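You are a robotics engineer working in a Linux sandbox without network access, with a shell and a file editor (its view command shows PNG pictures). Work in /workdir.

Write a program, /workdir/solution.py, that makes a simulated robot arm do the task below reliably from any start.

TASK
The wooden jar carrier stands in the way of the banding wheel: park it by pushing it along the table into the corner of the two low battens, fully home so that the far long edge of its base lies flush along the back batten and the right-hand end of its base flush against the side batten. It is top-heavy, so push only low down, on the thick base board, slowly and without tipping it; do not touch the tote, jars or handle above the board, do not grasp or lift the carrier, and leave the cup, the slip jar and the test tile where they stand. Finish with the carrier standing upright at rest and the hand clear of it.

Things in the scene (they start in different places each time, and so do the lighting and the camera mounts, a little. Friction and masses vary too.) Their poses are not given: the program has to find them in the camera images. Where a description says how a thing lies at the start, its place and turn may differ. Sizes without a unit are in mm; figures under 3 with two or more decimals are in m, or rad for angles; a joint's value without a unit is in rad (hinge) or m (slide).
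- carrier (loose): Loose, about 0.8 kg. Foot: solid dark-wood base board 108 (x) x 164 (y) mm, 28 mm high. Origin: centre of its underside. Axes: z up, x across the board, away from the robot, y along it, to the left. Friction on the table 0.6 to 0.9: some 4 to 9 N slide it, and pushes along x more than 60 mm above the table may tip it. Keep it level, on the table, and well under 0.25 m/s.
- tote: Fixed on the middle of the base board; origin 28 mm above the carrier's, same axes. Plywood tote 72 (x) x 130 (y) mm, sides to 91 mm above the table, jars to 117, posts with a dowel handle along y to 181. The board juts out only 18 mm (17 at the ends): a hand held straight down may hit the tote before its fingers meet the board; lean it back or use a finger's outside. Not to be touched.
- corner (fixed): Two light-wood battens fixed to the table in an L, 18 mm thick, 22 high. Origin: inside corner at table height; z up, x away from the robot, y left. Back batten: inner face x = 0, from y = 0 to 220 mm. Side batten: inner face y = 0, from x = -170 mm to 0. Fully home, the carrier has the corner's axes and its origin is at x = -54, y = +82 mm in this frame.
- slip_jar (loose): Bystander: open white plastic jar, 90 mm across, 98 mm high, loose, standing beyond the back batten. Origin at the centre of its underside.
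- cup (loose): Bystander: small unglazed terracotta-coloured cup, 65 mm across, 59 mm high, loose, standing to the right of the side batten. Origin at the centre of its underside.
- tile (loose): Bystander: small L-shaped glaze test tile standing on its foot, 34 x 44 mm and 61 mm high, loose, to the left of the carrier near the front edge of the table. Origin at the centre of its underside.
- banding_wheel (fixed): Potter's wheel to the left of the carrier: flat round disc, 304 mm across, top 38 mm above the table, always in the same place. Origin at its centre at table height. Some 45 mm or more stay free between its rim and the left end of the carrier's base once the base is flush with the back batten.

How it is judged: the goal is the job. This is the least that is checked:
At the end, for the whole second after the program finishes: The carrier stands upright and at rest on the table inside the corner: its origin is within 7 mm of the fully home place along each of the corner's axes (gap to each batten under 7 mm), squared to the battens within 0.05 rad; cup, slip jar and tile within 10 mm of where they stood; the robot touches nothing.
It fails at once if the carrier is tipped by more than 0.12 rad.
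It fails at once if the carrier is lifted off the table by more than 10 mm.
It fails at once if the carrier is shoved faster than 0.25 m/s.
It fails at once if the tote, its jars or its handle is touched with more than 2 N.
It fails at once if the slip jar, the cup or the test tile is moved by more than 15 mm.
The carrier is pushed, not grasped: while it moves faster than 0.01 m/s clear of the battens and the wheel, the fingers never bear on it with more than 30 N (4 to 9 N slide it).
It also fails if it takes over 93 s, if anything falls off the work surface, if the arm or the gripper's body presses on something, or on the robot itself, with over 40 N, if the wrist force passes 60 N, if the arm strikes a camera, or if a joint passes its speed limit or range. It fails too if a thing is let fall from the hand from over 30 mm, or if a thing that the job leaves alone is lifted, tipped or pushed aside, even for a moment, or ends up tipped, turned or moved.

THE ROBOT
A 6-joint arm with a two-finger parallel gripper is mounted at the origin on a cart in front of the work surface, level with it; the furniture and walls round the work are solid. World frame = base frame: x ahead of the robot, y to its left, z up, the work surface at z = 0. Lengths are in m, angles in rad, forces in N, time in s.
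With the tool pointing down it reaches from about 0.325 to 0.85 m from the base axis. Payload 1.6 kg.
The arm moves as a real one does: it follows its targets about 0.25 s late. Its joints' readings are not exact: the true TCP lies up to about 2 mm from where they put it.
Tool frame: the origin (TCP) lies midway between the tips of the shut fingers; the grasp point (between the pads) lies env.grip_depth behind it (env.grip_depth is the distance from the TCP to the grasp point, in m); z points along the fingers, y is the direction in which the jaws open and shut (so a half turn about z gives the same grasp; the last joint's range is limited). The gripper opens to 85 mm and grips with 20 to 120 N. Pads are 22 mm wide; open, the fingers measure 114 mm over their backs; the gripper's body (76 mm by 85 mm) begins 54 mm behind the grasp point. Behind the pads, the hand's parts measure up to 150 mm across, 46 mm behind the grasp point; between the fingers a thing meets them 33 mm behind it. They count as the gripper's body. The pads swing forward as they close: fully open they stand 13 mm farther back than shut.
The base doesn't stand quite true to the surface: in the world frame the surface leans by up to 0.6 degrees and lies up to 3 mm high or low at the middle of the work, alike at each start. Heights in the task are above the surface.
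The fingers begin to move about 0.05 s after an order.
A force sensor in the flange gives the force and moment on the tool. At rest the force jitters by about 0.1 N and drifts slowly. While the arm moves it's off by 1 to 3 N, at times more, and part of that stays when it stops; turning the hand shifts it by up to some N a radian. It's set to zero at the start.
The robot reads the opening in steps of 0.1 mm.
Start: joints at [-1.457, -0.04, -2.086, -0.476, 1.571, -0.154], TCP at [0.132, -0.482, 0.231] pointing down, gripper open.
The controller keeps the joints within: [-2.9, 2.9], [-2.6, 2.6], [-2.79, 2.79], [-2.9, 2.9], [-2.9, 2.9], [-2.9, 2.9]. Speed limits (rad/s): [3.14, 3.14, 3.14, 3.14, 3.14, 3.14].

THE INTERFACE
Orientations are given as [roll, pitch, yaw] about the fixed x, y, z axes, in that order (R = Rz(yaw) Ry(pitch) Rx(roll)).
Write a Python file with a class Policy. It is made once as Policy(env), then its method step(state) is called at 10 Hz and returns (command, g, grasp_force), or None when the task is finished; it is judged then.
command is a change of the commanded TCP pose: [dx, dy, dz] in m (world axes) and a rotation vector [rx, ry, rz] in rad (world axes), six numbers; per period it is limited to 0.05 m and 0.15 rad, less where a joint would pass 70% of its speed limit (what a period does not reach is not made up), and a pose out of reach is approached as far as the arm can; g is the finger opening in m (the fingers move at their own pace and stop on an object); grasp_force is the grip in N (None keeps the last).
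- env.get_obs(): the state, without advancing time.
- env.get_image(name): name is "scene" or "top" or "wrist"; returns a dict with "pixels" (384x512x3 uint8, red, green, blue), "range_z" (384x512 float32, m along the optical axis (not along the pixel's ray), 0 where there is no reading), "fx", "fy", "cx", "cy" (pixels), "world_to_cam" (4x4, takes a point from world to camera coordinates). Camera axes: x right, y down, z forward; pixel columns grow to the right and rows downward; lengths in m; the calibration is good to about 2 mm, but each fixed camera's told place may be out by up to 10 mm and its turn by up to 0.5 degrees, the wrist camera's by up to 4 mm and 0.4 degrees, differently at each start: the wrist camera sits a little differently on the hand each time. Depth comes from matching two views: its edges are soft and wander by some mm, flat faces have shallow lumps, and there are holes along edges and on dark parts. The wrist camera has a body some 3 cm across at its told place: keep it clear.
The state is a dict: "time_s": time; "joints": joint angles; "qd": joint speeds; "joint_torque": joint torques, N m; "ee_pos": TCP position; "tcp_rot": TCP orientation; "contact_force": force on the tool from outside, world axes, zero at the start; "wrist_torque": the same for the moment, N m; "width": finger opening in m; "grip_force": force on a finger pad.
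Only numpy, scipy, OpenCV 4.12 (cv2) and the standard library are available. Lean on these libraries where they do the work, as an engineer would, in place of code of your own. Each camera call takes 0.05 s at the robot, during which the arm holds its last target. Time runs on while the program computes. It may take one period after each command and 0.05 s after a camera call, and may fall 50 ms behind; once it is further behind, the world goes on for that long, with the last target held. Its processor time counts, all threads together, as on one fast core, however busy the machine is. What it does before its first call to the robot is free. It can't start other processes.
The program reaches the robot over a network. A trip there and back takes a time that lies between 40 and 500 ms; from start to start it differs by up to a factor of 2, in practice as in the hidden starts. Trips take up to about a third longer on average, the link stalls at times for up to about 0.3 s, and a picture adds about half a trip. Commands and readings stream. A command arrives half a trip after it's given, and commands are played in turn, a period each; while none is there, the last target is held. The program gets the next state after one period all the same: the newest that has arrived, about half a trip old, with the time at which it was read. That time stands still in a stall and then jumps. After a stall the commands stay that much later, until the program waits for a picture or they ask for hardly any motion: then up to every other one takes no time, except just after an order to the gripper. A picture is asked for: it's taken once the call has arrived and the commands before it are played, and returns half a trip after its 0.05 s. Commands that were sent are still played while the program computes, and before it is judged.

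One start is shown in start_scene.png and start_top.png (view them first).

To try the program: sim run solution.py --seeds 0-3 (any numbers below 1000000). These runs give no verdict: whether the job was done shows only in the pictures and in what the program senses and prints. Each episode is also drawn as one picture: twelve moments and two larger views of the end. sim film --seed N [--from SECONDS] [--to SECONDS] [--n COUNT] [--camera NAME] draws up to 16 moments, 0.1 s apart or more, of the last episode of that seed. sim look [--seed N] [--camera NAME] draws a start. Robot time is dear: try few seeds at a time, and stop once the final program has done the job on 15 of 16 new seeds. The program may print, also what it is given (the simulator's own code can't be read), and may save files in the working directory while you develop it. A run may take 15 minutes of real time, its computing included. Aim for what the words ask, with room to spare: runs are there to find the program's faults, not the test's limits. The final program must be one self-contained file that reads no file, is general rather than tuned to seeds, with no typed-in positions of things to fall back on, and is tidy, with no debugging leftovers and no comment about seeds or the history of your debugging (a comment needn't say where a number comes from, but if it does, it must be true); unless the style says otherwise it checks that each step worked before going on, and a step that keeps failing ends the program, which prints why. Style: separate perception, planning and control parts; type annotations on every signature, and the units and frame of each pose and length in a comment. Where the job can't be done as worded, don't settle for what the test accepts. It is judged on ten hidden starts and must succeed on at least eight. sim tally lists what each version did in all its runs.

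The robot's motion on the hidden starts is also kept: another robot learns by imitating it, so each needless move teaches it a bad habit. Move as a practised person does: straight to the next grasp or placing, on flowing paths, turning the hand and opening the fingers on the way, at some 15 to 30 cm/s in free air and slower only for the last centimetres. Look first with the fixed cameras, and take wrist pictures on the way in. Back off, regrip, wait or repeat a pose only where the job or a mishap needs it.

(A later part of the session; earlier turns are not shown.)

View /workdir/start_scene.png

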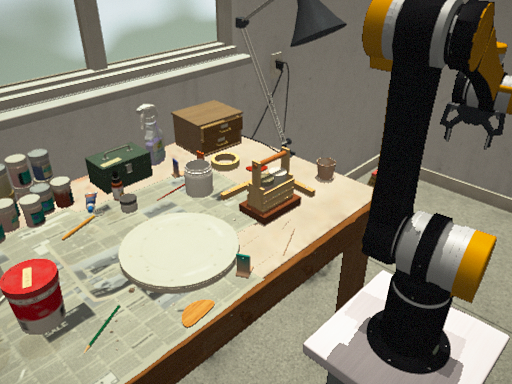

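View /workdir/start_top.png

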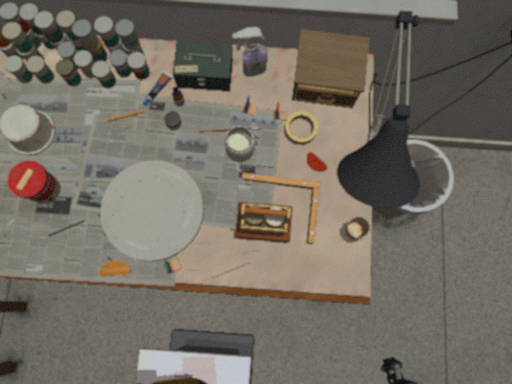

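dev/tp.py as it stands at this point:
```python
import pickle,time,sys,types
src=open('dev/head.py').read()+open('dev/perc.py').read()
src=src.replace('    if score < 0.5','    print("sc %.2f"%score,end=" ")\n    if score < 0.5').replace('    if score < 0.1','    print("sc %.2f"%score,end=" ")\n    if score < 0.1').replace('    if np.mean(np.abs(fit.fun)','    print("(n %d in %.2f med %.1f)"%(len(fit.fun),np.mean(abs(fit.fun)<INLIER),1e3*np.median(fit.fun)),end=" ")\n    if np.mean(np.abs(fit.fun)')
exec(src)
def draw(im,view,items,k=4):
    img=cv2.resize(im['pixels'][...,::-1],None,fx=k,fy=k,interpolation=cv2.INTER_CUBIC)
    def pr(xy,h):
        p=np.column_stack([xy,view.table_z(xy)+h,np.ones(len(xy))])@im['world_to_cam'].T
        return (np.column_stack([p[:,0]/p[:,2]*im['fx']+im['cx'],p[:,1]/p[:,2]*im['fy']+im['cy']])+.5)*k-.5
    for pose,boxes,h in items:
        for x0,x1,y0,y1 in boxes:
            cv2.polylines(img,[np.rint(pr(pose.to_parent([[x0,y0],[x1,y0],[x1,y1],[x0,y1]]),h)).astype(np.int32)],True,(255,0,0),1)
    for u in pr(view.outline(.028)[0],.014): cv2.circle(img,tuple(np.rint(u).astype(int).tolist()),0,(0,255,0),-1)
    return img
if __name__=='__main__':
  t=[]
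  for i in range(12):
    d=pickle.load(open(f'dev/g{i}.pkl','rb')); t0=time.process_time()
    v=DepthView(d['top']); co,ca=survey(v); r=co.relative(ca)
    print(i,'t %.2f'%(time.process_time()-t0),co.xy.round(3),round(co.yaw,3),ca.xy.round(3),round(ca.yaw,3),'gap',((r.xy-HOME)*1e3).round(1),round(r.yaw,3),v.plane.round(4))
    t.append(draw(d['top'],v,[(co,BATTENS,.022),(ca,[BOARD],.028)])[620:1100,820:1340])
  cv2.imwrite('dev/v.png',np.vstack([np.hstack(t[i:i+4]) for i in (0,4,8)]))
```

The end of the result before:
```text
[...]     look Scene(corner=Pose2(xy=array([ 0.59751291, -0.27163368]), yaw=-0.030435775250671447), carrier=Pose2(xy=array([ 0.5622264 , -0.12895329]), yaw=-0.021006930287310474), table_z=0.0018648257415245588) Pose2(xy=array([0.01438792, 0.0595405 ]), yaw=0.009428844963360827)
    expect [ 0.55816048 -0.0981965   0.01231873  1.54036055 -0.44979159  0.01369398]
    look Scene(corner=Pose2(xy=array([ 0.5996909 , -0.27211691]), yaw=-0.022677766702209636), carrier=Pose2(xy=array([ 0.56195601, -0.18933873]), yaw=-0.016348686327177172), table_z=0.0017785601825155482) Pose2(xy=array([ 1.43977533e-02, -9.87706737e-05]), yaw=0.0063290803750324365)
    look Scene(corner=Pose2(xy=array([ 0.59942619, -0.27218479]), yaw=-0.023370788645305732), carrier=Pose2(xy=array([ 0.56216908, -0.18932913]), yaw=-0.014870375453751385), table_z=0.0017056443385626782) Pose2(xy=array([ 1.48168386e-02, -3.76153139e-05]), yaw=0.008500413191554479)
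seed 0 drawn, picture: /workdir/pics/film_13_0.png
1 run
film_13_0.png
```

```bash
cd /workdir; cat > dev/t3.py <<'E'
import sys
exec(open('dev/tp.py').read().split("if __name__")[0])
import pickle
class U(pickle.Unpickler):
    def find_class(s,m,n): return globals()[n] if n in('Scene','Pose2') else super().find_class(m,n)
log,ims=U(open(sys.argv[1],'rb')).load()
np.set_printoptions(suppress=True,precision=1,linewidth=160)
for st,h,tag in log: print('%.2f'%st['time_s'],tag,h[:3]*1e3,st['ee_pos']*1e3,st['contact_force'],'%.1f'%(st['width']*1e3),np.array2string(st['joints'],precision=2))
t=[]
for im,exp in [ims[i] for i in (1,3,5)]:
    v=DepthView(im); sc=relocate(v,exp)
    h=cv2.applyColorMap(np.clip((v.height+.01)/.06*255,0,255).astype(np.uint8),cv2.COLORMAP_TURBO); h[~v.valid]=0
    t.append(np.hstack([draw(im,v,[(sc.corner,BATTENS,.022),(sc.carrier,[BOARD],.028)],1.6),cv2.resize(h,None,fx=1.6,fy=1.6)]))
cv2.imwrite('dev/v.png',np.vstack(t))
E
python3 dev/t3.py dev/e0.pkl
```

View /workdir/dev/v.png

View /workdir/pics/film_13_0.png

```text
0.00 in [ 135.5 -478.3  228.3] [ 133.1 -480.5  228.7] [0. 0. 0.] 85.4 [-1.46 -0.04 -2.09 -0.47  1.57 -0.15]
0.53 in [ 141.6 -472.6  227.1] [ 133.1 -480.5  228.7] [-0.1 -0.3 -0.2] 85.4 [-1.46 -0.04 -2.09 -0.47  1.57 -0.15]
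0.64 in [ 152.1 -462.8  224.9] [ 133.1 -480.5  228.7] [-0.2 -0.2  0.3] 85.4 [-1.46 -0.04 -2.09 -0.47  1.57 -0.15]
0.72 in [ 166.8 -448.9  221.9] [ 133.1 -480.5  228.7] [ 0.  -0.1  0.1] 85.1 [-1.46 -0.04 -2.09 -0.47  1.57 -0.15]
0.82 in [ 184.4 -432.2  218.2] [ 133.2 -480.5  229. ] [-0.2 -0.3  0.2] 84.9 [-1.46 -0.04 -2.09 -0.47  1.57 -0.16]
0.93 in [ 201.9 -415.2  214.2] [ 134.  -479.   229.3] [-0.2 -0.4 -0.8] 84.9 [-1.45 -0.04 -2.1  -0.48  1.57 -0.16]
1.02 in [ 219.3 -398.2  210.1] [ 138.9 -475.   229. ] [ 0.6  0.3 -0.3] 84.9 [-1.44 -0.05 -2.11 -0.49  1.58 -0.17]
1.14 in [ 236.5 -381.   205.9] [ 149.2 -466.1  227.5] [-1.3 -0.  -0.3] 84.9 [-1.43 -0.07 -2.13 -0.5   1.59 -0.19]
1.23 in [ 253.5 -363.7  201.4] [ 159.5 -456.9  225.6] [-1.5 -0.7 -0.1] 84.9 [-1.41 -0.08 -2.16 -0.51  1.6  -0.21]
1.34 in [ 270.3 -346.3  196.8] [ 176.9 -440.9  222. ] [-2.6  0.  -1.5] 84.9 [-1.37 -0.11 -2.2  -0.54  1.62 -0.25]
1.44 in [ 286.9 -328.6  191.8] [ 193.3 -425.5  218.5] [-2.5 -1.1 -0.6] 84.9 [-1.34 -0.13 -2.24 -0.57  1.63 -0.28]
1.54 in [ 303.2 -310.8  186.6] [ 210.3 -409.2  214.6] [-3.7  0.5 -0.9] 84.9 [-1.3  -0.15 -2.28 -0.6   1.65 -0.31]
1.63 in [ 319.1 -292.8  181.1] [ 226.  -393.8  210.7] [-3.9 -0.6  0.5] 84.9 [-1.27 -0.17 -2.31 -0.63  1.67 -0.34]
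1.73 in [ 334.6 -274.6  175.2] [ 243.5 -376.6  206.4] [-3.7  0.3 -1.1] 84.9 [-1.23 -0.18 -2.35 -0.67  1.68 -0.36]
1.83 in [ 349.6 -256.   168.8] [ 260.7 -359.1  201.8] [-5.7 -0.1 -1.3] 84.9 [-1.18 -0.19 -2.39 -0.72  1.7  -0.39]
1.93 in [ 364.  -237.2  161.9] [ 277.4 -341.7  196.9] [-5.1 -0.5 -0.5] 84.9 [-1.14 -0.19 -2.42 -0.77  1.71 -0.42]
2.04 in [ 377.4 -218.   154.2] [ 295.2 -322.7  192.1] [-5.7 -0.9 -1.8] 84.9 [-1.09 -0.19 -2.46 -0.83  1.73 -0.44]
2.14 in [ 389.7 -198.4  145.7] [ 311.3 -304.9  186.8] [-7.8 -0.6 -1.6] 84.9 [-1.04 -0.18 -2.5  -0.9   1.74 -0.47]
2.23 in [ 399.1 -180.6  137. ] [ 324.5 -289.9  182. ] [-8.5 -2.2 -1.3] 84.9 [-1.   -0.17 -2.52 -0.96  1.75 -0.49]
2.34 in [ 405.1 -166.5  129.5] [ 342.4 -268.6  174.7] [-7.5 -1.6 -2.6] 84.9 [-0.95 -0.13 -2.56 -1.05  1.77 -0.51]
2.43 in [ 408.3 -156.4  123.5] [ 355.9 -251.5  168.5] [-8.4 -2.5 -3. ] 84.9 [-0.9  -0.1  -2.59 -1.14  1.78 -0.53]
2.53 in [ 409.7 -150.3  119.6] [ 369.9 -232.6  161.1] [-11.6  -3.6  -2.2] 84.9 [-0.85 -0.05 -2.62 -1.25  1.79 -0.55]
2.62 in [ 410.  -148.3  118.3] [ 380.5 -216.9  154.4] [-9.2 -3.6 -3.1] 84.9 [-0.81  0.01 -2.64 -1.34  1.8  -0.57]
2.73 in [ 410.  -148.3  118.3] [ 392.7 -195.9  144.8] [-8.7 -3.8 -4.8] 84.9 [-0.77  0.09 -2.67 -1.48  1.82 -0.6 ]
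3.19 in [ 410.  -148.3  118.3] [ 408.9 -152.3  123.2] [-9.9 -6.2 -4. ] 84.9 [-0.68  0.31 -2.72 -1.81  1.86 -0.65]
3.29 in [ 410.  -148.3  118.3] [ 409.2 -150.8  122.2] [-10.3  -5.6  -3.9] 84.9 [-0.68  0.32 -2.73 -1.83  1.86 -0.65]
3.37 in [ 410.  -148.3  118.3] [ 409.3 -150.4  121.8] [-10.5  -6.6  -3.8] 84.9 [-0.68  0.32 -2.73 -1.83  1.86 -0.66]
3.49 in [ 410.  -148.3  118.3] [ 409.3 -150.1  121.3] [-10.8  -5.4  -3.7] 84.9 [-0.68  0.33 -2.73 -1.84  1.86 -0.66]
3.58 in [ 410.  -148.3  118.3] [ 409.3 -150.   121.1] [-10.6  -5.8  -3.8] 84.9 [-0.68  0.33 -2.73 -1.84  1.86 -0.66]
3.67 in [ 410.  -148.3  118.3] [ 409.3 -150.   121. ] [-10.6  -5.3  -4.2] 84.9 [-0.68  0.33 -2.73 -1.84  1.86 -0.66]
3.79 in [ 410.  -148.3  118.3] [ 409.3 -150.   120.9] [-10.4  -5.6  -4.1] 84.9 [-0.68  0.33 -2.73 -1.84  1.86 -0.66]
3.89 in [ 410.  -148.3  118.3] [ 409.3 -149.9  120.9] [-10.5  -5.6  -4.3] 84.9 [-0.68  0.33 -2.73 -1.84  1.86 -0.66]
3.99 in [ 410.  -148.3  118.3] [ 409.3 -149.9  120.9] [-10.4  -5.3  -4.1] 84.9 [-0.68  0.33 -2.73 -1.84  1.86 -0.66]
4.09 in [ 410.  -148.3  118.3] [ 409.3 -149.9  120.9] [-10.7  -5.3  -4.2] 84.9 [-0.68  0.33 -2.73 -1.84  1.86 -0.66]
4.18 in [ 410.  -148.3  118.3] [ 409.3 -149.9  120.9] [-10.6  -5.7  -4.4] 84.9 [-0.68  0.33 -2.73 -1.84  1.86 -0.66]
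4.29 push [ 409.7 -147.   115.8] [ 409.3 -149.9  120.9] [-10.8  -5.5  -4.3] 84.9 [-0.68  0.33 -2.73 -1.84  1.86 -0.66]
4.72 push [ 408.9 -142.9  108. ] [ 409.3 -149.9  120.9] [-10.3  -5.5  -4.3] 84.9 [-0.68  0.33 -2.73 -1.84  1.86 -0.66]
4.83 push [ 407.6 -136.5   94.9] [ 409.3 -149.9  120.9] [-10.8  -5.5  -4.2] 84.9 [-0.68  0.33 -2.73 -1.84  1.86 -0.66]
4.92 push [ 406.3 -128.6   77.3] [ 409.3 -149.9  120.8] [-10.5  -5.6  -4.2] 84.9 [-0.68  0.33 -2.73 -1.84  1.86 -0.66]
5.03 push [ 405.4 -121.3   59. ] [ 409.2 -149.5  119.9] [-10.4  -5.9  -3.8] 84.9 [-0.68  0.34 -2.73 -1.85  1.86 -0.66]
5.12 push [ 405.5 -115.    40.3] [ 409.1 -147.8  116.8] [-10.6  -6.1  -3.7] 84.9 [-0.67  0.36 -2.73 -1.88  1.86 -0.66]
5.22 push [ 407.2 -110.3   22.4] [ 408.7 -143.9  108.9] [-9.  -6.3 -3.2] 84.9 [-0.67  0.42 -2.74 -1.94  1.86 -0.65]
5.29 push [ 411.3 -107.9    9.4] [ 408.3 -140.6  101.4] [-9.5 -6.1 -3.6] 84.9 [-0.66  0.47 -2.74 -2.    1.86 -0.65]
5.42 push [ 417.6 -107.     3.3] [ 407.2 -132.4   81.9] [-10.4  -6.   -4.1] 84.9 [-0.64  0.61 -2.74 -2.14  1.85 -0.63]
5.52 push [ 422.2 -106.8    2.9] [ 406.6 -126.6   66.6] [-10.8  -6.8  -2.6] 84.9 [-0.63  0.72 -2.73 -2.25  1.85 -0.62]
5.62 push [ 426.2 -106.5    2.9] [ 407.5 -121.5   48.2] [-11.   -5.2  -4.6] 84.9 [-0.62  0.84 -2.71 -2.35  1.84 -0.61]
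5.72 push [ 430.1 -106.3    2.9] [ 409.4 -117.    32.5] [-9.2 -6.3 -3. ] 84.9 [-0.6   0.93 -2.69 -2.43  1.84 -0.6 ]
5.83 push [ 434.  -106.6    2.9] [ 412.3 -113.6   20.3] [-9.9 -6.2 -4.3] 84.9 [-0.59  1.   -2.66 -2.47  1.84 -0.59]
5.92 push [ 437.8 -107.5    2.9] [ 416.1 -111.5   12.8] [-9.6 -5.8 -3.8] 84.9 [-0.58  1.03 -2.64 -2.48  1.83 -0.57]
6.03 push [ 441.7 -108.3    2.9] [ 420.3 -110.2    9.6] [-10.5  -5.   -3.6] 84.9 [-0.57  1.04 -2.63 -2.48  1.83 -0.57]
6.10 push [ 445.5 -109.2    2.9] [ 423.4 -109.4    8. ] [-10.1  -4.8  -3.9] 84.9 [-0.56  1.04 -2.62 -2.47  1.82 -0.56]
6.22 push [ 449.4 -110.     2.9] [ 428.  -107.7    5.5] [-10.7  -6.8  -4.6] 84.9 [-0.55  1.04 -2.6  -2.45  1.82 -0.55]
6.32 push [ 453.3 -110.9    2.9] [ 431.6 -107.8    5.1] [-10.7  -5.7  -3.7] 84.9 [-0.54  1.03 -2.59 -2.44  1.82 -0.54]
6.42 push [ 457.1 -111.7    2.9] [ 435.8 -108.6    5.1] [-11.2  -5.6  -4.4] 84.9 [-0.54  1.02 -2.58 -2.42  1.81 -0.53]
6.51 push [ 461.  -112.6    2.9] [ 438.7 -109.1    5.1] [-15.1  -4.7  -2.1] 85.1 [-0.53  1.02 -2.57 -2.41  1.81 -0.53]
6.62 push [ 464.8 -113.5    2.9] [ 442.6 -109.8    5. ] [-15.8  -3.7  -0.9] 85.1 [-0.53  1.01 -2.56 -2.4   1.81 -0.51]
6.72 push [ 468.7 -114.3    2.9] [ 446.8 -110.9    5.1] [-13.2  -4.1  -2.1] 85.1 [-0.52  1.   -2.55 -2.38  1.8  -0.5 ]
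6.83 push [ 472.5 -115.2    2.9] [ 450.9 -112.     5.1] [-13.1  -4.1  -2.6] 85.1 [-0.52  1.   -2.54 -2.37  1.8  -0.49]
6.92 push [ 476.4 -116.2    2.9] [ 454.9 -113.     5.2] [-14.   -3.6  -2.5] 85.1 [-0.51  0.99 -2.53 -2.35  1.79 -0.48]
7.03 push [ 478.9 -116.9    2.9] [ 458.9 -113.9    5.2] [-13.3  -4.8  -3.7] 85.1 [-0.51  0.99 -2.52 -2.34  1.79 -0.47]
7.12 creep [ 479.3 -117.     2.9] [ 462.5 -114.7    5.2] [-13.6  -3.5  -2.6] 85.1 [-0.51  0.98 -2.51 -2.33  1.79 -0.47]
7.22 creep [ 479.7 -117.     2.9] [ 466.7 -115.7    5.3] [-13.2  -4.   -3.3] 85.1 [-0.5   0.98 -2.5  -2.31  1.78 -0.46]
7.33 creep [ 480.1 -117.     2.9] [ 470.5 -116.6    5.3] [-12.9  -4.4  -3.4] 85.1 [-0.5   0.97 -2.49 -2.3   1.78 -0.45]
7.41 creep [ 480.5 -117.     2.9] [ 473.4 -117.3    5.3] [-13.3  -4.2  -3.4] 85.1 [-0.5   0.97 -2.48 -2.29  1.78 -0.44]
7.52 creep [ 480.9 -117.     2.9] [ 476.  -118.     5.3] [-12.4  -3.9  -3.6] 85.1 [-0.49  0.97 -2.47 -2.28  1.77 -0.44]
7.62 creep [ 481.3 -117.     2.9] [ 477.5 -118.3    5.4] [-12.8  -3.7  -4.5] 85.1 [-0.49  0.97 -2.47 -2.27  1.77 -0.44]
7.72 creep [ 481.7 -117.     2.9] [ 478.3 -118.5    5.4] [-12.4  -3.8  -4. ] 85.1 [-0.49  0.97 -2.46 -2.27  1.77 -0.44]
7.80 creep [ 482.1 -117.     2.9] [ 478.8 -118.6    5.4] [-12.5  -3.7  -4. ] 85.1 [-0.49  0.96 -2.46 -2.27  1.77 -0.44]
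7.92 creep [ 482.5 -117.     2.9] [ 479.4 -118.6    5.4] [-12.7  -3.6  -3.8] 85.1 [-0.49  0.96 -2.46 -2.27  1.77 -0.43]
8.02 creep [ 482.9 -117.     2.9] [ 479.9 -118.7    5.4] [-12.8  -4.7  -3.6] 85.1 [-0.49  0.96 -2.46 -2.26  1.77 -0.43]
8.12 creep [ 483.3 -117.     2.9] [ 480.3 -118.8    5.4] [-12.9  -4.2  -3.9] 85.1 [-0.49  0.96 -2.46 -2.26  1.77 -0.43]
8.20 creep [ 483.7 -117.     2.9] [ 480.6 -118.8    5.4] [-12.7  -4.5  -3.9] 85.1 [-0.49  0.96 -2.46 -2.26  1.77 -0.43]
8.31 creep [ 484.1 -117.     2.9] [ 481.  -118.9    5.4] [-13.4  -4.7  -3.5] 85.1 [-0.49  0.96 -2.46 -2.26  1.77 -0.43]
8.43 creep [ 484.5 -117.     2.9] [ 481.5 -118.9    5.4] [-13.2  -4.8  -3.8] 85.1 [-0.49  0.96 -2.46 -2.26  1.77 -0.43]
8.52 creep [ 484.9 -117.     2.9] [ 481.9 -119.     5.4] [-13.2  -4.7  -4.1] 85.1 [-0.49  0.96 -2.45 -2.26  1.77 -0.43]
8.62 creep [ 485.3 -117.     2.9] [ 482.2 -119.1    5.4] [-13.2  -5.2  -4.1] 85.1 [-0.49  0.96 -2.45 -2.26  1.77 -0.43]
8.72 creep [ 485.7 -117.     2.9] [ 482.6 -119.1    5.4] [-12.9  -4.8  -4. ] 85.1 [-0.49  0.96 -2.45 -2.26  1.77 -0.43]
8.81 creep [ 486.1 -117.     2.9] [ 483.  -119.1    5.4] [-13.   -5.4  -4.3] 85.1 [-0.49  0.96 -2.45 -2.25  1.77 -0.43]
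8.93 creep [ 486.5 -117.     2.9] [ 483.5 -119.     5.4] [-13.   -5.6  -4. ] 85.1 [-0.49  0.96 -2.45 -2.25  1.77 -0.43]
9.03 creep [ 486.9 -117.     2.9] [ 483.9 -118.9    5.4] [-13.3  -6.3  -4.3] 85.1 [-0.49  0.96 -2.45 -2.25  1.77 -0.43]
9.12 creep [ 487.3 -117.     2.9] [ 484.3 -118.8    5.4] [-13.3  -6.   -4.1] 85.1 [-0.48  0.96 -2.45 -2.25  1.77 -0.43]
9.22 creep [ 487.7 -117.     2.9] [ 484.7 -118.8    5.4] [-13.4  -6.4  -4.4] 85.1 [-0.48  0.96 -2.45 -2.25  1.77 -0.43]
9.32 creep [ 488.1 -117.1    2.9] [ 485.1 -118.7    5.4] [-13.   -5.7  -4.1] 85.1 [-0.48  0.96 -2.45 -2.25  1.77 -0.43]
9.43 creep [ 488.5 -117.1    2.9] [ 485.5 -118.7    5.4] [-13.1  -5.8  -4.3] 85.1 [-0.48  0.96 -2.45 -2.25  1.77 -0.43]
9.53 creep [ 488.9 -117.1    2.9] [ 485.9 -118.6    5.4] [-12.6  -5.8  -4.7] 85.1 [-0.48  0.96 -2.44 -2.24  1.77 -0.43]
9.62 creep [ 489.3 -117.1    2.9] [ 486.3 -118.6    5.4] [-12.8  -5.5  -4. ] 85.1 [-0.48  0.96 -2.44 -2.24  1.77 -0.43]
9.71 creep [ 489.7 -117.1    2.9] [ 486.7 -118.6    5.4] [-13.1  -5.9  -4.6] 85.1 [-0.48  0.96 -2.44 -2.24  1.77 -0.43]
9.82 creep [ 490.1 -117.1    2.9] [ 487.1 -118.6    5.4] [-12.8  -6.1  -4.3] 85.1 [-0.48  0.96 -2.44 -2.24  1.77 -0.43]
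9.93 creep [ 490.5 -117.1    2.9] [ 487.5 -118.6    5.4] [-12.6  -5.8  -3.7] 85.1 [-0.48  0.96 -2.44 -2.24  1.77 -0.43]
10.02 creep [ 490.9 -117.1    2.9] [ 487.9 -118.6    5.4] [-13.9  -5.9  -3.7] 85.1 [-0.48  0.96 -2.44 -2.24  1.77 -0.43]
10.12 creep [ 491.3 -117.1    2.9] [ 488.3 -118.6    5.4] [-13.   -4.7  -3.9] 85.1 [-0.48  0.96 -2.44 -2.24  1.77 -0.43]
10.21 creep [ 491.7 -117.1    2.9] [ 488.7 -118.7    5.4] [-13.1  -5.2  -4.1] 85.1 [-0.48  0.96 -2.44 -2.24  1.77 -0.42]
10.32 creep [ 492.1 -117.1    2.9] [ 489.1 -118.7    5.4] [-13.1  -5.8  -3.9] 85.1 [-0.48  0.95 -2.44 -2.23  1.77 -0.42]
10.42 creep [ 492.5 -117.1    2.9] [ 489.5 -118.7    5.4] [-13.3  -5.3  -3.4] 85.1 [-0.48  0.95 -2.43 -2.23  1.77 -0.42]
10.52 creep [ 492.9 -117.1    2.9] [ 489.9 -118.7    5.4] [-13.2  -4.7  -4.1] 85.1 [-0.48  0.95 -2.43 -2.23  1.77 -0.42]
10.62 creep [ 493.3 -117.1    2.9] [ 490.3 -118.7    5.4] [-13.2  -5.   -3.5] 85.1 [-0.48  0.95 -2.43 -2.23  1.77 -0.42]
10.71 creep [ 493.7 -117.1    2.9] [ 490.7 -118.7    5.5] [-13.1  -5.2  -3.7] 85.1 [-0.48  0.95 -2.43 -2.23  1.77 -0.42]
10.81 creep [ 494.1 -117.1    2.9] [ 491.1 -118.7    5.5] [-13.3  -5.2  -3.2] 85.1 [-0.48  0.95 -2.43 -2.23  1.77 -0.42]
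10.93 creep [ 494.5 -117.1    2.9] [ 491.5 -118.7    5.4] [-13.4  -5.   -3.9] 85.1 [-0.48  0.95 -2.43 -2.23  1.77 -0.42]
11.03 creep [ 494.9 -117.1    2.9] [ 491.9 -118.8    5.4] [-13.2  -4.9  -3.8] 85.1 [-0.48  0.95 -2.43 -2.22  1.77 -0.42]
11.12 creep [ 495.3 -117.1    2.9] [ 492.3 -118.8    5.5] [-13.4  -5.4  -4.1] 85.1 [-0.48  0.95 -2.43 -2.22  1.77 -0.42]
11.22 creep [ 495.7 -117.1    2.9] [ 492.7 -118.8    5.5] [-13.4  -5.3  -4.1] 85.1 [-0.48  0.95 -2.43 -2.22  1.77 -0.42]
11.32 hold [ 495.7 -117.1    2.9] [ 493.1 -118.8    5.5] [-14.2  -5.4  -4.4] 85.1 [-0.47  0.95 -2.43 -2.22  1.77 -0.42]
11.42 hold [ 495.7 -117.1    2.9] [ 493.5 -118.8    5.5] [-13.9  -5.7  -4.2] 85.1 [-0.47  0.95 -2.42 -2.22  1.77 -0.42]
11.53 hold [ 495.7 -117.1    2.9] [ 493.9 -118.8    5.4] [-14.7  -5.1  -3.7] 85.1 [-0.47  0.95 -2.42 -2.22  1.77 -0.42]
11.61 hold [ 495.7 -117.1    2.9] [ 494.  -118.8    5.4] [-18.1  -4.7  -1.8] 85.1 [-0.47  0.95 -2.42 -2.22  1.77 -0.42]
11.71 hold [ 495.7 -117.1    2.9] [ 494.1 -118.8    5.4] [-20.2  -4.3  -0.1] 85.1 [-0.47  0.95 -2.42 -2.22  1.77 -0.42]
11.82 hold [ 495.7 -117.1    2.9] [ 494.1 -118.8    5.3] [-21.2  -4.4   0. ] 85.1 [-0.47  0.95 -2.42 -2.22  1.77 -0.42]
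11.92 hold [ 495.7 -117.1    2.9] [ 494.1 -118.8    5.3] [-21.8  -4.3   0.7] 85.1 [-0.47  0.95 -2.42 -2.22  1.77 -0.42]
12.02 hold [ 495.7 -117.1    2.9] [ 494.1 -118.8    5.3] [-22.   -4.1   0.6] 85.1 [-0.47  0.95 -2.42 -2.22  1.77 -0.42]
12.12 hold [ 495.7 -117.1    2.9] [ 494.1 -118.8    5.3] [-22.   -4.    0.8] 85.1 [-0.47  0.95 -2.42 -2.22  1.77 -0.42]
12.21 hold [ 495.7 -117.1    2.9] [ 494.1 -118.8    5.3] [-22.7  -4.1   1.2] 85.1 [-0.47  0.95 -2.42 -2.22  1.77 -0.42]
12.32 hold [ 495.7 -117.1    2.9] [ 494.1 -118.8    5.3] [-22.5  -4.    0.9] 85.1 [-0.47  0.95 -2.42 -2.22  1.77 -0.42]
12.41 hold [ 495.7 -117.1    2.9] [ 494.1 -118.8    5.3] [-22.7  -4.    0.8] 85.1 [-0.47  0.95 -2.42 -2.22  1.77 -0.42]
12.49 back [ 492.9 -117.1    3.5] [ 494.1 -118.8    5.3] [-22.3  -4.    1.3] 85.1 [-0.47  0.95 -2.42 -2.22  1.77 -0.42]
12.62 back [ 485.  -115.6    6.6] [ 494.1 -118.8    5.3] [-22.3  -4.1   1. ] 85.1 [-0.47  0.95 -2.42 -2.22  1.77 -0.42]
12.72 back [ 474.4 -109.    13.7] [ 494.1 -118.8    5.3] [-22.5  -3.7   1.1] 85.1 [-0.47  0.95 -2.42 -2.22  1.77 -0.42]
12.79 back [465.1 -97.   24.5] [ 494.1 -118.9    5.4] [-26.   -3.6   4.6] 84.6 [-0.47  0.95 -2.42 -2.22  1.76 -0.42]
12.93 back [459.8 -83.3  35.9] [ 492.1 -119.4    5.5] [-47.8  -6.   14.4] 68.4 [-0.47  0.95 -2.43 -2.22  1.76 -0.42]
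13.02 back [457.7 -70.3  46. ] [ 490.2 -118.7    6. ] [-17.2  -7.6  -2.9] 55.9 [-0.47  0.95 -2.43 -2.22  1.76 -0.42]
13.12 back [458.  -58.4  55.2] [ 486.2 -116.4    9.5] [-10.   -5.7  -4.3] 55.1 [-0.47  0.94 -2.45 -2.23  1.76 -0.44]
13.22 back [460.1 -47.3  63.4] [ 478.  -110.4   16.3] [-10.6  -7.2  -4.2] 55.1 [-0.46  0.91 -2.48 -2.23  1.73 -0.48]
13.32 back [463.8 -37.2  70.7] [ 471.  -101.1   25. ] [-10.4  -8.   -4.6] 55.1 [-0.43  0.86 -2.52 -2.21  1.7  -0.53]
13.43 back [469.1 -28.1  77.2] [465.9 -89.8  34.6] [-10.6  -7.   -3.6] 55.1 [-0.39  0.8  -2.55 -2.17  1.65 -0.6 ]
13.53 back [475.8 -20.1  82.8] [462.9 -77.9  44.1] [-11.8  -8.   -4.1] 55.1 [-0.34  0.73 -2.56 -2.1   1.6  -0.66]
13.62 back [483.9 -13.1  87.5] [462. -66.  53.] [-12.1 -10.8  -4.5] 55.1 [-0.29  0.66 -2.57 -2.01  1.54 -0.73]
13.71 back [493.5  -7.3  91.3] [462.1 -55.1  59.3] [-12.2 -11.4  -3.5] 55.1 [-0.25  0.6  -2.57 -1.93  1.5  -0.79]
13.82 back [504.6  -2.8  94.1] [464.8 -42.7  67.6] [-12.8 -12.5  -2.9] 55.1 [-0.19  0.52 -2.55 -1.8   1.44 -0.87]
13.92 back [515.7   0.2  95.7] [468.6 -34.1  73.5] [-12.8 -14.7  -2.3] 55.1 [-0.15  0.47 -2.53 -1.69  1.4  -0.94]
14.01 back [525.1   1.7  96.4] [473.7 -26.3  78.8] [-11.8 -14.7  -0.6] 55.1 [-0.12  0.42 -2.5  -1.58  1.35 -1.01]
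14.12 back [532.4   2.3  96.5] [482.  -17.6  84.6] [-10.9 -14.7  -0. ] 55.1 [-0.07  0.38 -2.45 -1.44  1.3  -1.1 ]
14.22 back [536.8   2.5  96.4] [490.7 -11.3  88.8] [-10.3 -15.1   0.9] 55.1 [-0.04  0.36 -2.4  -1.33  1.27 -1.18]
14.32 back [538.5   2.5  96.4] [500.4  -6.3  92.2] [ -9.4 -16.6   0.9] 55.1 [-0.02  0.35 -2.34 -1.23  1.23 -1.26]
14.41 back [538.5   2.5  96.4] [508.7  -3.1  94.8] [ -8.1 -17.5   1.7] 55.1 [-0.    0.35 -2.29 -1.15  1.2  -1.32]
14.88 back [538.5   2.5  96.4] [535.8   2.1  99.6] [ -6.7 -18.9   3.4] 55.1 [ 0.04  0.38 -2.15 -0.95  1.13 -1.51]
14.98 back [538.5   2.5  96.4] [536.8   1.6  99.3] [ -7.5 -18.    3.4] 55.1 [ 0.04  0.39 -2.14 -0.94  1.13 -1.51]
15.05 back [538.5   2.5  96.4] [537.2   1.4  99.2] [ -7.1 -18.7   4.4] 55.1 [ 0.04  0.39 -2.14 -0.94  1.13 -1.51]
15.18 back [538.5   2.5  96.4] [537.5   1.1  99. ] [ -7.6 -18.2   4.2] 55.1 [ 0.04  0.39 -2.14 -0.93  1.13 -1.52]
15.28 back [538.5   2.5  96.4] [537.6   1.1  99. ] [ -7.1 -18.7   4.2] 55.1 [ 0.04  0.39 -2.14 -0.93  1.13 -1.52]
15.38 back [538.5   2.5  96.4] [537.7   1.   99. ] [ -7.2 -18.7   4. ] 55.1 [ 0.04  0.39 -2.14 -0.93  1.13 -1.52]
15.48 back [538.5   2.5  96.4] [537.7   1.   98.9] [ -7.7 -18.5   4.1] 55.1 [ 0.04  0.39 -2.14 -0.93  1.13 -1.52]
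15.58 back [538.5   2.5  96.4] [537.7   1.   98.9] [ -7.2 -18.7   3.9] 55.1 [ 0.04  0.39 -2.14 -0.93  1.13 -1.52]
15.68 back [538.5   2.5  96.4] [537.7   1.   98.9] [ -6.7 -18.6   4. ] 55.1 [ 0.04  0.39 -2.14 -0.93  1.13 -1.52]
15.78 back [538.5   2.5  96.4] [537.7   1.   98.9] [ -6.9 -18.6   3.9] 55.1 [ 0.04  0.39 -2.14 -0.93  1.13 -1.52]
15.88 back [538.5   2.5  96.4] [537.7   1.   99. ] [ -7.  -18.8   3.8] 55.1 [ 0.04  0.39 -2.14 -0.93  1.13 -1.52]
15.98 push [539.8   1.1  94.2] [537.7   1.   99. ] [ -7.  -18.3   3.8] 55.1 [ 0.04  0.39 -2.14 -0.93  1.13 -1.52]
16.40 push [543.4  -2.9  87.5] [537.7   1.   99. ] [ -7.4 -18.7   3.8] 55.1 [ 0.04  0.39 -2.14 -0.93  1.13 -1.52]
16.52 push [548.3  -8.5  75.9] [537.7   1.   99. ] [ -7.3 -18.3   4.2] 55.1 [ 0.04  0.39 -2.14 -0.93  1.13 -1.52]
16.62 push [552.5 -13.5  62.7] [537.7   1.   99. ] [ -7.2 -18.6   4.2] 55.1 [ 0.04  0.39 -2.14 -0.93  1.13 -1.52]
16.73 push [555.6 -17.6  49. ] [537.8   1.   98.5] [ -7.1 -18.1   3.6] 55.1 [ 0.04  0.39 -2.13 -0.93  1.13 -1.52]
16.82 push [557.8 -21.2  34.9] [538.6   0.2  96.8] [ -6.4 -17.9   4.6] 55.1 [ 0.04  0.4  -2.13 -0.94  1.13 -1.52]
16.92 push [559.1 -24.2  22. ] [540.9  -2.   93. ] [ -6.7 -18.2   4. ] 55.1 [ 0.03  0.41 -2.13 -0.95  1.13 -1.52]
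17.02 push [559.4 -26.9  13.9] [544.4  -5.9  85.5] [ -7.1 -17.6   4.9] 55.1 [ 0.02  0.44 -2.12 -0.97  1.13 -1.53]
17.12 push [559.4 -30.7  12.3] [548.5 -10.8  74.3] [ -7.3 -18.1   5.6] 55.1 [ 0.01  0.47 -2.12 -1.01  1.13 -1.53]
17.22 push [559.3 -34.7  12.3] [551.7 -14.8  63.2] [ -6.7 -18.6   3.9] 55.1 [ 0.01  0.51 -2.11 -1.04  1.13 -1.54]
17.32 push [559.3 -38.6  12.3] [554.8 -19.3  49.1] [ -7.  -18.3   3.6] 55.1 [-0.    0.56 -2.1  -1.08  1.13 -1.54]
17.40 push [559.2 -42.5  12.3] [556.2 -22.4  39.5] [ -7.8 -18.2   3.7] 55.1 [-0.01  0.59 -2.1  -1.1   1.13 -1.55]
17.51 push [559.1 -46.4  12.3] [557.3 -26.7  27.9] [ -6.7 -18.6   2.7] 55.1 [-0.01  0.62 -2.09 -1.14  1.13 -1.55]
17.62 push [559.1 -50.3  12.3] [558.  -30.1  20.9] [ -6.9 -17.8   3.2] 55.1 [-0.02  0.64 -2.09 -1.16  1.13 -1.56]
17.73 push [559.  -54.3  12.3] [558.4 -33.7  17.7] [ -7.5 -17.2   3.4] 55.1 [-0.03  0.65 -2.09 -1.18  1.13 -1.57]
17.80 push [558.9 -58.2  12.3] [558.8 -36.3  16.7] [ -6.9 -17.3   4.3] 55.1 [-0.03  0.66 -2.09 -1.18  1.13 -1.57]
17.89 push [558.9 -62.1  12.3] [559.3 -38.8  16.2] [ -9.2 -14.7   4.9] 55.1 [-0.04  0.66 -2.09 -1.19  1.13 -1.58]
18.02 push [558.8 -66.   12.3] [559.6 -42.   15.9] [-11.8 -10.7   8.2] 55.1 [-0.04  0.67 -2.09 -1.2   1.13 -1.59]
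18.12 push [558.8 -69.9  12.3] [559.6 -45.6  15.9] [-12.4  -9.6   9.4] 55.1 [-0.05  0.67 -2.09 -1.21  1.13 -1.59]
18.23 push [558.7 -73.8  12.3] [559.5 -49.7  15.9] [-14.3 -10.5  10.3] 55.1 [-0.06  0.67 -2.1  -1.21  1.13 -1.6 ]
18.31 push [558.6 -77.8  12.3] [559.5 -52.9  15.8] [-14.1  -9.9  10.9] 55.1 [-0.06  0.67 -2.1  -1.22  1.13 -1.61]
18.38 push [558.6 -81.7  12.3] [559.4 -55.5  15.8] [-14.4  -8.5  11.8] 55.1 [-0.07  0.67 -2.1  -1.22  1.13 -1.61]
18.52 push [558.5 -85.6  12.3] [559.3 -61.2  15.8] [-15.2  -8.5  12.5] 55.1 [-0.08  0.67 -2.1  -1.23  1.13 -1.63]
18.59 push [558.5 -88.2  12.3] [559.3 -63.8  15.8] [-15.2  -8.4  11.6] 55.1 [-0.08  0.67 -2.1  -1.23  1.13 -1.63]
18.71 creep [558.5 -88.6  12.3] [559.2 -68.4  15.8] [-15.6  -8.   11.8] 55.1 [-0.09  0.68 -2.1  -1.24  1.13 -1.64]
18.82 creep [558.4 -89.   12.3] [559.1 -72.9  15.8] [-16.1  -7.2  12. ] 55.1 [-0.1   0.68 -2.1  -1.25  1.13 -1.65]
18.90 creep [558.4 -89.4  12.3] [559.1 -75.8  15.8] [-15.4  -7.8  12. ] 55.1 [-0.1   0.68 -2.1  -1.25  1.13 -1.65]
19.01 creep [558.4 -89.8  12.3] [559.1 -80.2  15.8] [-11.8 -11.7   8.1] 55.1 [-0.11  0.68 -2.1  -1.26  1.13 -1.66]
19.12 creep [558.4 -90.2  12.3] [559.  -84.   15.8] [-11.2 -10.7   9.3] 55.1 [-0.12  0.68 -2.1  -1.26  1.13 -1.67]
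19.23 creep [558.4 -90.6  12.3] [558.9 -86.3  15.8] [-10.9 -10.8   9. ] 55.1 [-0.12  0.69 -2.1  -1.26  1.13 -1.67]
19.32 creep [558.4 -91.   12.3] [558.9 -87.4  15.8] [-11.5 -11.2   7.9] 55.1 [-0.12  0.69 -2.1  -1.27  1.13 -1.68]
19.43 creep [558.4 -91.4  12.3] [558.9 -88.2  15.8] [-11.5 -11.    8.2] 55.1 [-0.12  0.69 -2.1  -1.27  1.13 -1.68]
19.50 creep [558.4 -91.8  12.3] [558.9 -88.6  15.8] [-11.4 -10.9   8.4] 55.1 [-0.13  0.69 -2.1  -1.27  1.13 -1.68]
19.62 creep [558.3 -92.2  12.3] [558.9 -89.2  15.8] [-10.8 -10.3   8.7] 55.1 [-0.13  0.69 -2.1  -1.27  1.13 -1.68]
19.73 creep [558.3 -92.6  12.3] [558.9 -89.6  15.8] [-11.3 -10.6   9.2] 55.1 [-0.13  0.69 -2.1  -1.27  1.13 -1.68]
19.80 creep [558.3 -93.   12.3] [558.9 -90.   15.8] [-11.2 -10.2   9. ] 55.1 [-0.13  0.69 -2.1  -1.27  1.13 -1.68]
19.93 creep [558.3 -93.4  12.3] [558.9 -90.5  15.8] [-11.2 -10.9   9. ] 55.1 [-0.13  0.69 -2.1  -1.27  1.13 -1.68]
20.02 creep [558.3 -93.8  12.3] [558.9 -90.9  15.8] [-11.5 -10.5   9. ] 55.1 [-0.13  0.69 -2.1  -1.27  1.13 -1.68]
20.09 creep [558.3 -94.2  12.3] [558.9 -91.1  15.8] [-11.2 -10.3   8.8] 55.1 [-0.13  0.69 -2.1  -1.27  1.13 -1.68]
20.23 creep [558.3 -94.6  12.3] [558.8 -91.7  15.8] [-11.7 -10.6   8.6] 55.1 [-0.13  0.69 -2.1  -1.27  1.13 -1.68]
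20.32 creep [558.3 -95.   12.3] [558.8 -92.1  15.8] [-11.1 -10.8   8.5] 55.1 [-0.13  0.69 -2.1  -1.27  1.13 -1.68]
20.43 creep [558.2 -95.4  12.3] [558.8 -92.5  15.8] [-11.1 -11.5   8. ] 55.1 [-0.13  0.69 -2.1  -1.27  1.13 -1.69]
20.52 creep [558.2 -95.8  12.3] [558.8 -92.9  15.8] [-10.6 -11.4   8.5] 55.1 [-0.13  0.69 -2.1  -1.27  1.13 -1.69]
20.62 creep [558.2 -96.2  12.3] [558.8 -93.3  15.8] [-10.8 -10.8   8.1] 55.1 [-0.13  0.69 -2.1  -1.27  1.13 -1.69]
20.72 creep [558.2 -96.6  12.3] [558.8 -93.7  15.8] [-10.7 -10.9   8.3] 55.1 [-0.13  0.69 -2.1  -1.27  1.13 -1.69]
20.82 creep [558.2 -97.   12.3] [558.8 -94.1  15.8] [-11.2 -11.4   8.8] 55.1 [-0.13  0.69 -2.1  -1.28  1.13 -1.69]
20.92 creep [558.2 -97.4  12.3] [558.8 -94.5  15.8] [-11.8 -10.9   8.1] 55.1 [-0.14  0.69 -2.1  -1.28  1.13 -1.69]
21.02 creep [558.2 -97.8  12.3] [558.8 -94.9  15.8] [-11.3 -10.7   8.4] 55.1 [-0.14  0.69 -2.1  -1.28  1.13 -1.69]
21.12 creep [558.2 -98.2  12.3] [558.8 -95.3  15.8] [-11.4 -11.2   8.4] 55.1 [-0.14  0.69 -2.1  -1.28  1.13 -1.69]
21.21 creep [558.1 -98.6  12.3] [558.7 -95.7  15.8] [-11.3 -11.1   8.6] 55.1 [-0.14  0.69 -2.1  -1.28  1.13 -1.69]
21.31 creep [558.1 -99.   12.3] [558.7 -96.1  15.8] [-11.7 -10.9   8.1] 55.1 [-0.14  0.69 -2.1  -1.28  1.13 -1.69]
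21.42 creep [558.1 -99.4  12.3] [558.7 -96.5  15.8] [-11.  -10.7   8.7] 55.1 [-0.14  0.69 -2.1  -1.28  1.13 -1.69]
21.52 creep [558.1 -99.8  12.3] [558.7 -96.9  15.8] [-10.9 -10.9   8.4] 55.1 [-0.14  0.69 -2.1  -1.28  1.13 -1.69]
21.61 creep [ 558.1 -100.2   12.3] [558.7 -97.3  15.8] [-10.8 -11.    7.6] 55.1 [-0.14  0.69 -2.1  -1.28  1.13 -1.69]
21.73 creep [ 558.1 -100.6   12.3] [558.7 -97.8  15.8] [-10.4 -11.2   8. ] 55.1 [-0.14  0.69 -2.1  -1.28  1.13 -1.7 ]
21.82 creep [ 558.1 -101.    12.3] [558.7 -98.2  15.8] [ -9.9 -10.7   8. ] 55.1 [-0.14  0.69 -2.1  -1.28  1.13 -1.7 ]
21.92 creep [ 558.1 -101.4   12.3] [558.7 -98.6  15.8] [-10.4 -11.3   8.6] 55.1 [-0.14  0.69 -2.1  -1.28  1.13 -1.7 ]
22.02 creep [ 558.1 -101.8   12.3] [558.6 -99.   15.8] [-10.6 -10.4   8.5] 55.1 [-0.14  0.69 -2.1  -1.28  1.13 -1.7 ]
22.11 creep [ 558.  -102.2   12.3] [558.7 -99.   15.7] [-11.6  -9.2   9.1] 55.1 [-0.14  0.69 -2.1  -1.28  1.13 -1.7 ]
22.15 creep [ 558.  -102.6   12.3] [558.7 -99.1  15.7] [-12.5  -8.3   9.4] 55.1 [-0.14  0.69 -2.1  -1.28  1.13 -1.7 ]
22.15 creep [ 558.  -103.    12.3] [558.7 -99.1  15.7] [-12.5  -8.3   9.4] 55.1 [-0.14  0.69 -2.1  -1.28  1.13 -1.7 ]
22.42 creep [ 558.  -103.4   12.3] [558.8 -99.2  15.6] [-14.2  -4.8  11.5] 55.1 [-0.14  0.69 -2.1  -1.28  1.13 -1.7 ]
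22.52 creep [ 558.  -103.8   12.3] [558.8 -99.2  15.6] [-14.7  -3.7  12. ] 55.1 [-0.14  0.69 -2.1  -1.28  1.13 -1.7 ]
22.62 creep [ 558.  -104.2   12.3] [558.8 -99.2  15.6] [-15.1  -3.   12.7] 55.1 [-0.14  0.69 -2.1  -1.28  1.13 -1.7 ]
22.73 creep [ 558.  -104.6   12.3] [558.8 -99.3  15.6] [-16.1  -1.9  13. ] 55.1 [-0.15  0.69 -2.1  -1.28  1.13 -1.7 ]
22.82 creep [ 558.  -105.    12.3] [558.8 -99.3  15.6] [-16.6   0.6  13.9] 55.1 [-0.15  0.69 -2.1  -1.29  1.13 -1.7 ]
22.93 creep [ 557.9 -105.4   12.3] [558.9 -99.3  15.6] [-17.2   1.4  15.5] 55.1 [-0.15  0.69 -2.1  -1.29  1.13 -1.7 ]
23.00 creep [ 557.9 -105.8   12.3] [558.9 -99.4  15.5] [-18.    1.9  16.1] 55.1 [-0.15  0.69 -2.1  -1.29  1.13 -1.7 ]
23.12 creep [ 557.9 -106.2   12.3] [558.9 -99.4  15.5] [-19.3   3.5  17.6] 55.1 [-0.15  0.69 -2.1  -1.29  1.14 -1.7 ]
23.22 creep [ 557.9 -106.6   12.3] [558.9 -99.4  15.5] [-20.    5.2  17.9] 55.1 [-0.15  0.69 -2.1  -1.29  1.14 -1.71]
23.32 creep [ 557.9 -107.    12.3] [558.9 -99.5  15.5] [-20.7   6.6  19. ] 55.1 [-0.15  0.69 -2.1  -1.29  1.14 -1.71]
23.41 creep [ 557.9 -107.4   12.3] [559.  -99.4  15.3] [-14.8   6.   15.3] 55.1 [-0.15  0.69 -2.1  -1.29  1.14 -1.71]
23.52 creep [ 557.9 -107.8   12.3] [559.1 -99.4  15.3] [-16.3   8.   16.9] 55.1 [-0.15  0.69 -2.1  -1.29  1.14 -1.71]
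23.62 creep [ 557.9 -108.2   12.3] [559.1 -99.4  15.3] [-17.6   9.   17.4] 55.1 [-0.15  0.69 -2.1  -1.29  1.14 -1.71]
23.73 creep [ 557.8 -108.6   12.3] [559.2 -99.5  15.3] [-19.1  10.4  19. ] 55.1 [-0.15  0.69 -2.1  -1.29  1.14 -1.71]
23.79 creep [ 557.8 -109.    12.3] [559.2 -99.5  15.3] [-20.1  11.6  19.7] 55.1 [-0.15  0.69 -2.1  -1.29  1.14 -1.71]
23.92 creep [ 557.8 -109.4   12.3] [559.3 -99.5  15.2] [-19.6  12.9  19.8] 55.1 [-0.15  0.69 -2.1  -1.29  1.14 -1.71]
24.02 hold [ 557.8 -109.4   12.3] [559.3 -99.5  15.2] [-21.2  14.9  20.5] 55.1 [-0.15  0.69 -2.1  -1.29  1.14 -1.71]
24.06 hold [ 557.8 -109.4   12.3] [559.3 -99.6  15.2] [-21.5  15.2  20.9] 55.1 [-0.15  0.69 -2.1  -1.29  1.14 -1.71]
24.06 hold [ 557.8 -109.4   12.3] [559.3 -99.6  15.2] [-21.5  15.2  20.9] 55.1 [-0.15  0.69 -2.1  -1.29  1.14 -1.71]
24.31 hold [ 557.8 -109.4   12.3] [559.4 -99.6  15.1] [-23.6  18.5  23.8] 55.1 [-0.15  0.69 -2.1  -1.29  1.14 -1.71]
24.42 hold [ 557.8 -109.4   12.3] [559.6 -99.6  15. ] [-13.4  17.   17.8] 55.1 [-0.15  0.69 -2.1  -1.29  1.14 -1.71]
24.52 hold [ 557.8 -109.4   12.3] [559.6 -99.6  14.9] [-14.8  18.2  18.7] 55.1 [-0.15  0.7  -2.1  -1.29  1.14 -1.72]
24.62 hold [ 557.8 -109.4   12.3] [559.6 -99.6  14.9] [-14.8  18.6  19.1] 55.1 [-0.15  0.7  -2.1  -1.29  1.14 -1.72]
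24.69 hold [ 557.8 -109.4   12.3] [559.6 -99.6  14.9] [-15.5  18.9  19.2] 55.1 [-0.15  0.7  -2.1  -1.3   1.14 -1.72]
24.82 hold [ 557.8 -109.4   12.3] [559.6 -99.6  14.9] [-16.   19.   19.2] 55.1 [-0.15  0.7  -2.1  -1.3   1.14 -1.72]
24.92 hold [ 557.8 -109.4   12.3] [559.6 -99.6  14.9] [-15.9  19.1  19.3] 55.1 [-0.15  0.7  -2.1  -1.3   1.14 -1.72]
24.99 hold [ 557.8 -109.4   12.3] [559.6 -99.6  14.9] [-16.   18.9  19.3] 55.1 [-0.15  0.7  -2.1  -1.3   1.14 -1.72]
25.12 hold [ 557.8 -109.4   12.3] [559.6 -99.6  14.9] [-16.   18.6  19.5] 55.1 [-0.15  0.7  -2.1  -1.3   1.14 -1.72]
25.21 back [ 557.9 -107.    13. ] [559.6 -99.6  14.9] [-15.8  19.4  19.7] 55.1 [-0.15  0.7  -2.1  -1.3   1.14 -1.72]
25.32 back [ 557.9 -100.    16. ] [559.6 -99.6  14.9] [-15.9  19.4  19.4] 55.1 [-0.15  0.7  -2.1  -1.3   1.14 -1.72]
25.43 back [557.3 -89.7  23.3] [559.6 -99.6  14.9] [-15.9  19.1  18.9] 55.1 [-0.15  0.7  -2.1  -1.3   1.14 -1.72]
25.52 back [555.6 -78.5  37. ] [559.6 -99.6  14.9] [-15.6  19.2  19.1] 55.1 [-0.15  0.7  -2.1  -1.3   1.14 -1.72]
25.62 back [552.8 -68.6  56.2] [559.6 -99.6  14.9] [-15.1  18.1  20. ] 55.1 [-0.15  0.7  -2.1  -1.29  1.14 -1.72]
25.73 back [550.  -62.4  73.9] [558.8 -99.3  15.2] [-9.  -2.1  4.6] 55.1 [-0.15  0.69 -2.1  -1.29  1.14 -1.71]
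25.82 back [547.6 -58.6  88. ] [557.4 -98.9  19. ] [ -6.8 -18.5   3.3] 55.1 [-0.14  0.68 -2.1  -1.27  1.13 -1.7 ]
25.91 back [545.9 -56.4  98.2] [556.8 -94.9  25.6] [ -6.4 -18.1   3.6] 55.1 [-0.14  0.66 -2.11 -1.24  1.13 -1.69]
26.01 back [544.8 -55.1 104.4] [555.7 -86.2  37.4] [ -7.4 -18.4   3.7] 55.1 [-0.12  0.62 -2.11 -1.2   1.13 -1.67]
26.10 back [544.5 -54.8 106.4] [554.3 -78.1  51.2] [ -6.5 -18.6   5. ] 55.1 [-0.11  0.57 -2.12 -1.16  1.13 -1.65]
26.23 back [544.5 -54.8 106.4] [551.9 -68.5  70.7] [ -7.2 -18.3   4.1] 55.1 [-0.09  0.51 -2.12 -1.1   1.13 -1.64]
26.68 back [544.5 -54.8 106.4] [544.6 -57.2 106.4] [ -7.  -18.    3.3] 55.1 [-0.07  0.39 -2.13 -0.98  1.13 -1.62]
26.77 back [544.5 -54.8 106.4] [544.1 -56.9 107.6] [ -6.3 -18.9   3.2] 55.1 [-0.07  0.39 -2.13 -0.97  1.13 -1.61]
26.85 back [544.5 -54.8 106.4] [543.9 -56.7 108.2] [ -7.3 -18.7   3.5] 55.1 [-0.07  0.39 -2.13 -0.97  1.13 -1.61]
26.92 back [544.5 -54.8 106.4] [543.8 -56.6 108.4] [ -6.7 -18.8   3.3] 55.1 [-0.07  0.39 -2.13 -0.97  1.13 -1.61]
26.92 back [544.5 -54.8 106.4] [543.8 -56.6 108.4] [ -6.7 -18.8   3.3] 55.1 [-0.07  0.39 -2.13 -0.97  1.13 -1.61]
27.17 back [544.5 -54.8 106.4] [543.7 -56.4 108.9] [ -6.6 -18.5   3.2] 55.1 [-0.07  0.39 -2.13 -0.97  1.13 -1.61]
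27.27 back [544.5 -54.8 106.4] [543.7 -56.4 108.9] [ -6.3 -18.3   3.4] 55.1 [-0.07  0.39 -2.13 -0.97  1.13 -1.61]
27.35 back [544.5 -54.8 106.4] [543.7 -56.4 108.9] [ -6.2 -18.7   3. ] 55.1 [-0.07  0.39 -2.13 -0.97  1.13 -1.61]
27.46 back [544.5 -54.8 106.4] [543.7 -56.4 108.9] [ -6.5 -18.5   3. ] 55.1 [-0.07  0.39 -2.13 -0.97  1.13 -1.61]
(n 297 in 1.00 med -0.1) (n 374 in 1.00 med -0.1) (n 128 in 0.84 med 0.1) (n 360 in 0.93 med -0.0) (n 334 in 0.99 med -0.5) (n 287 in 0.89 med 0.1)
```

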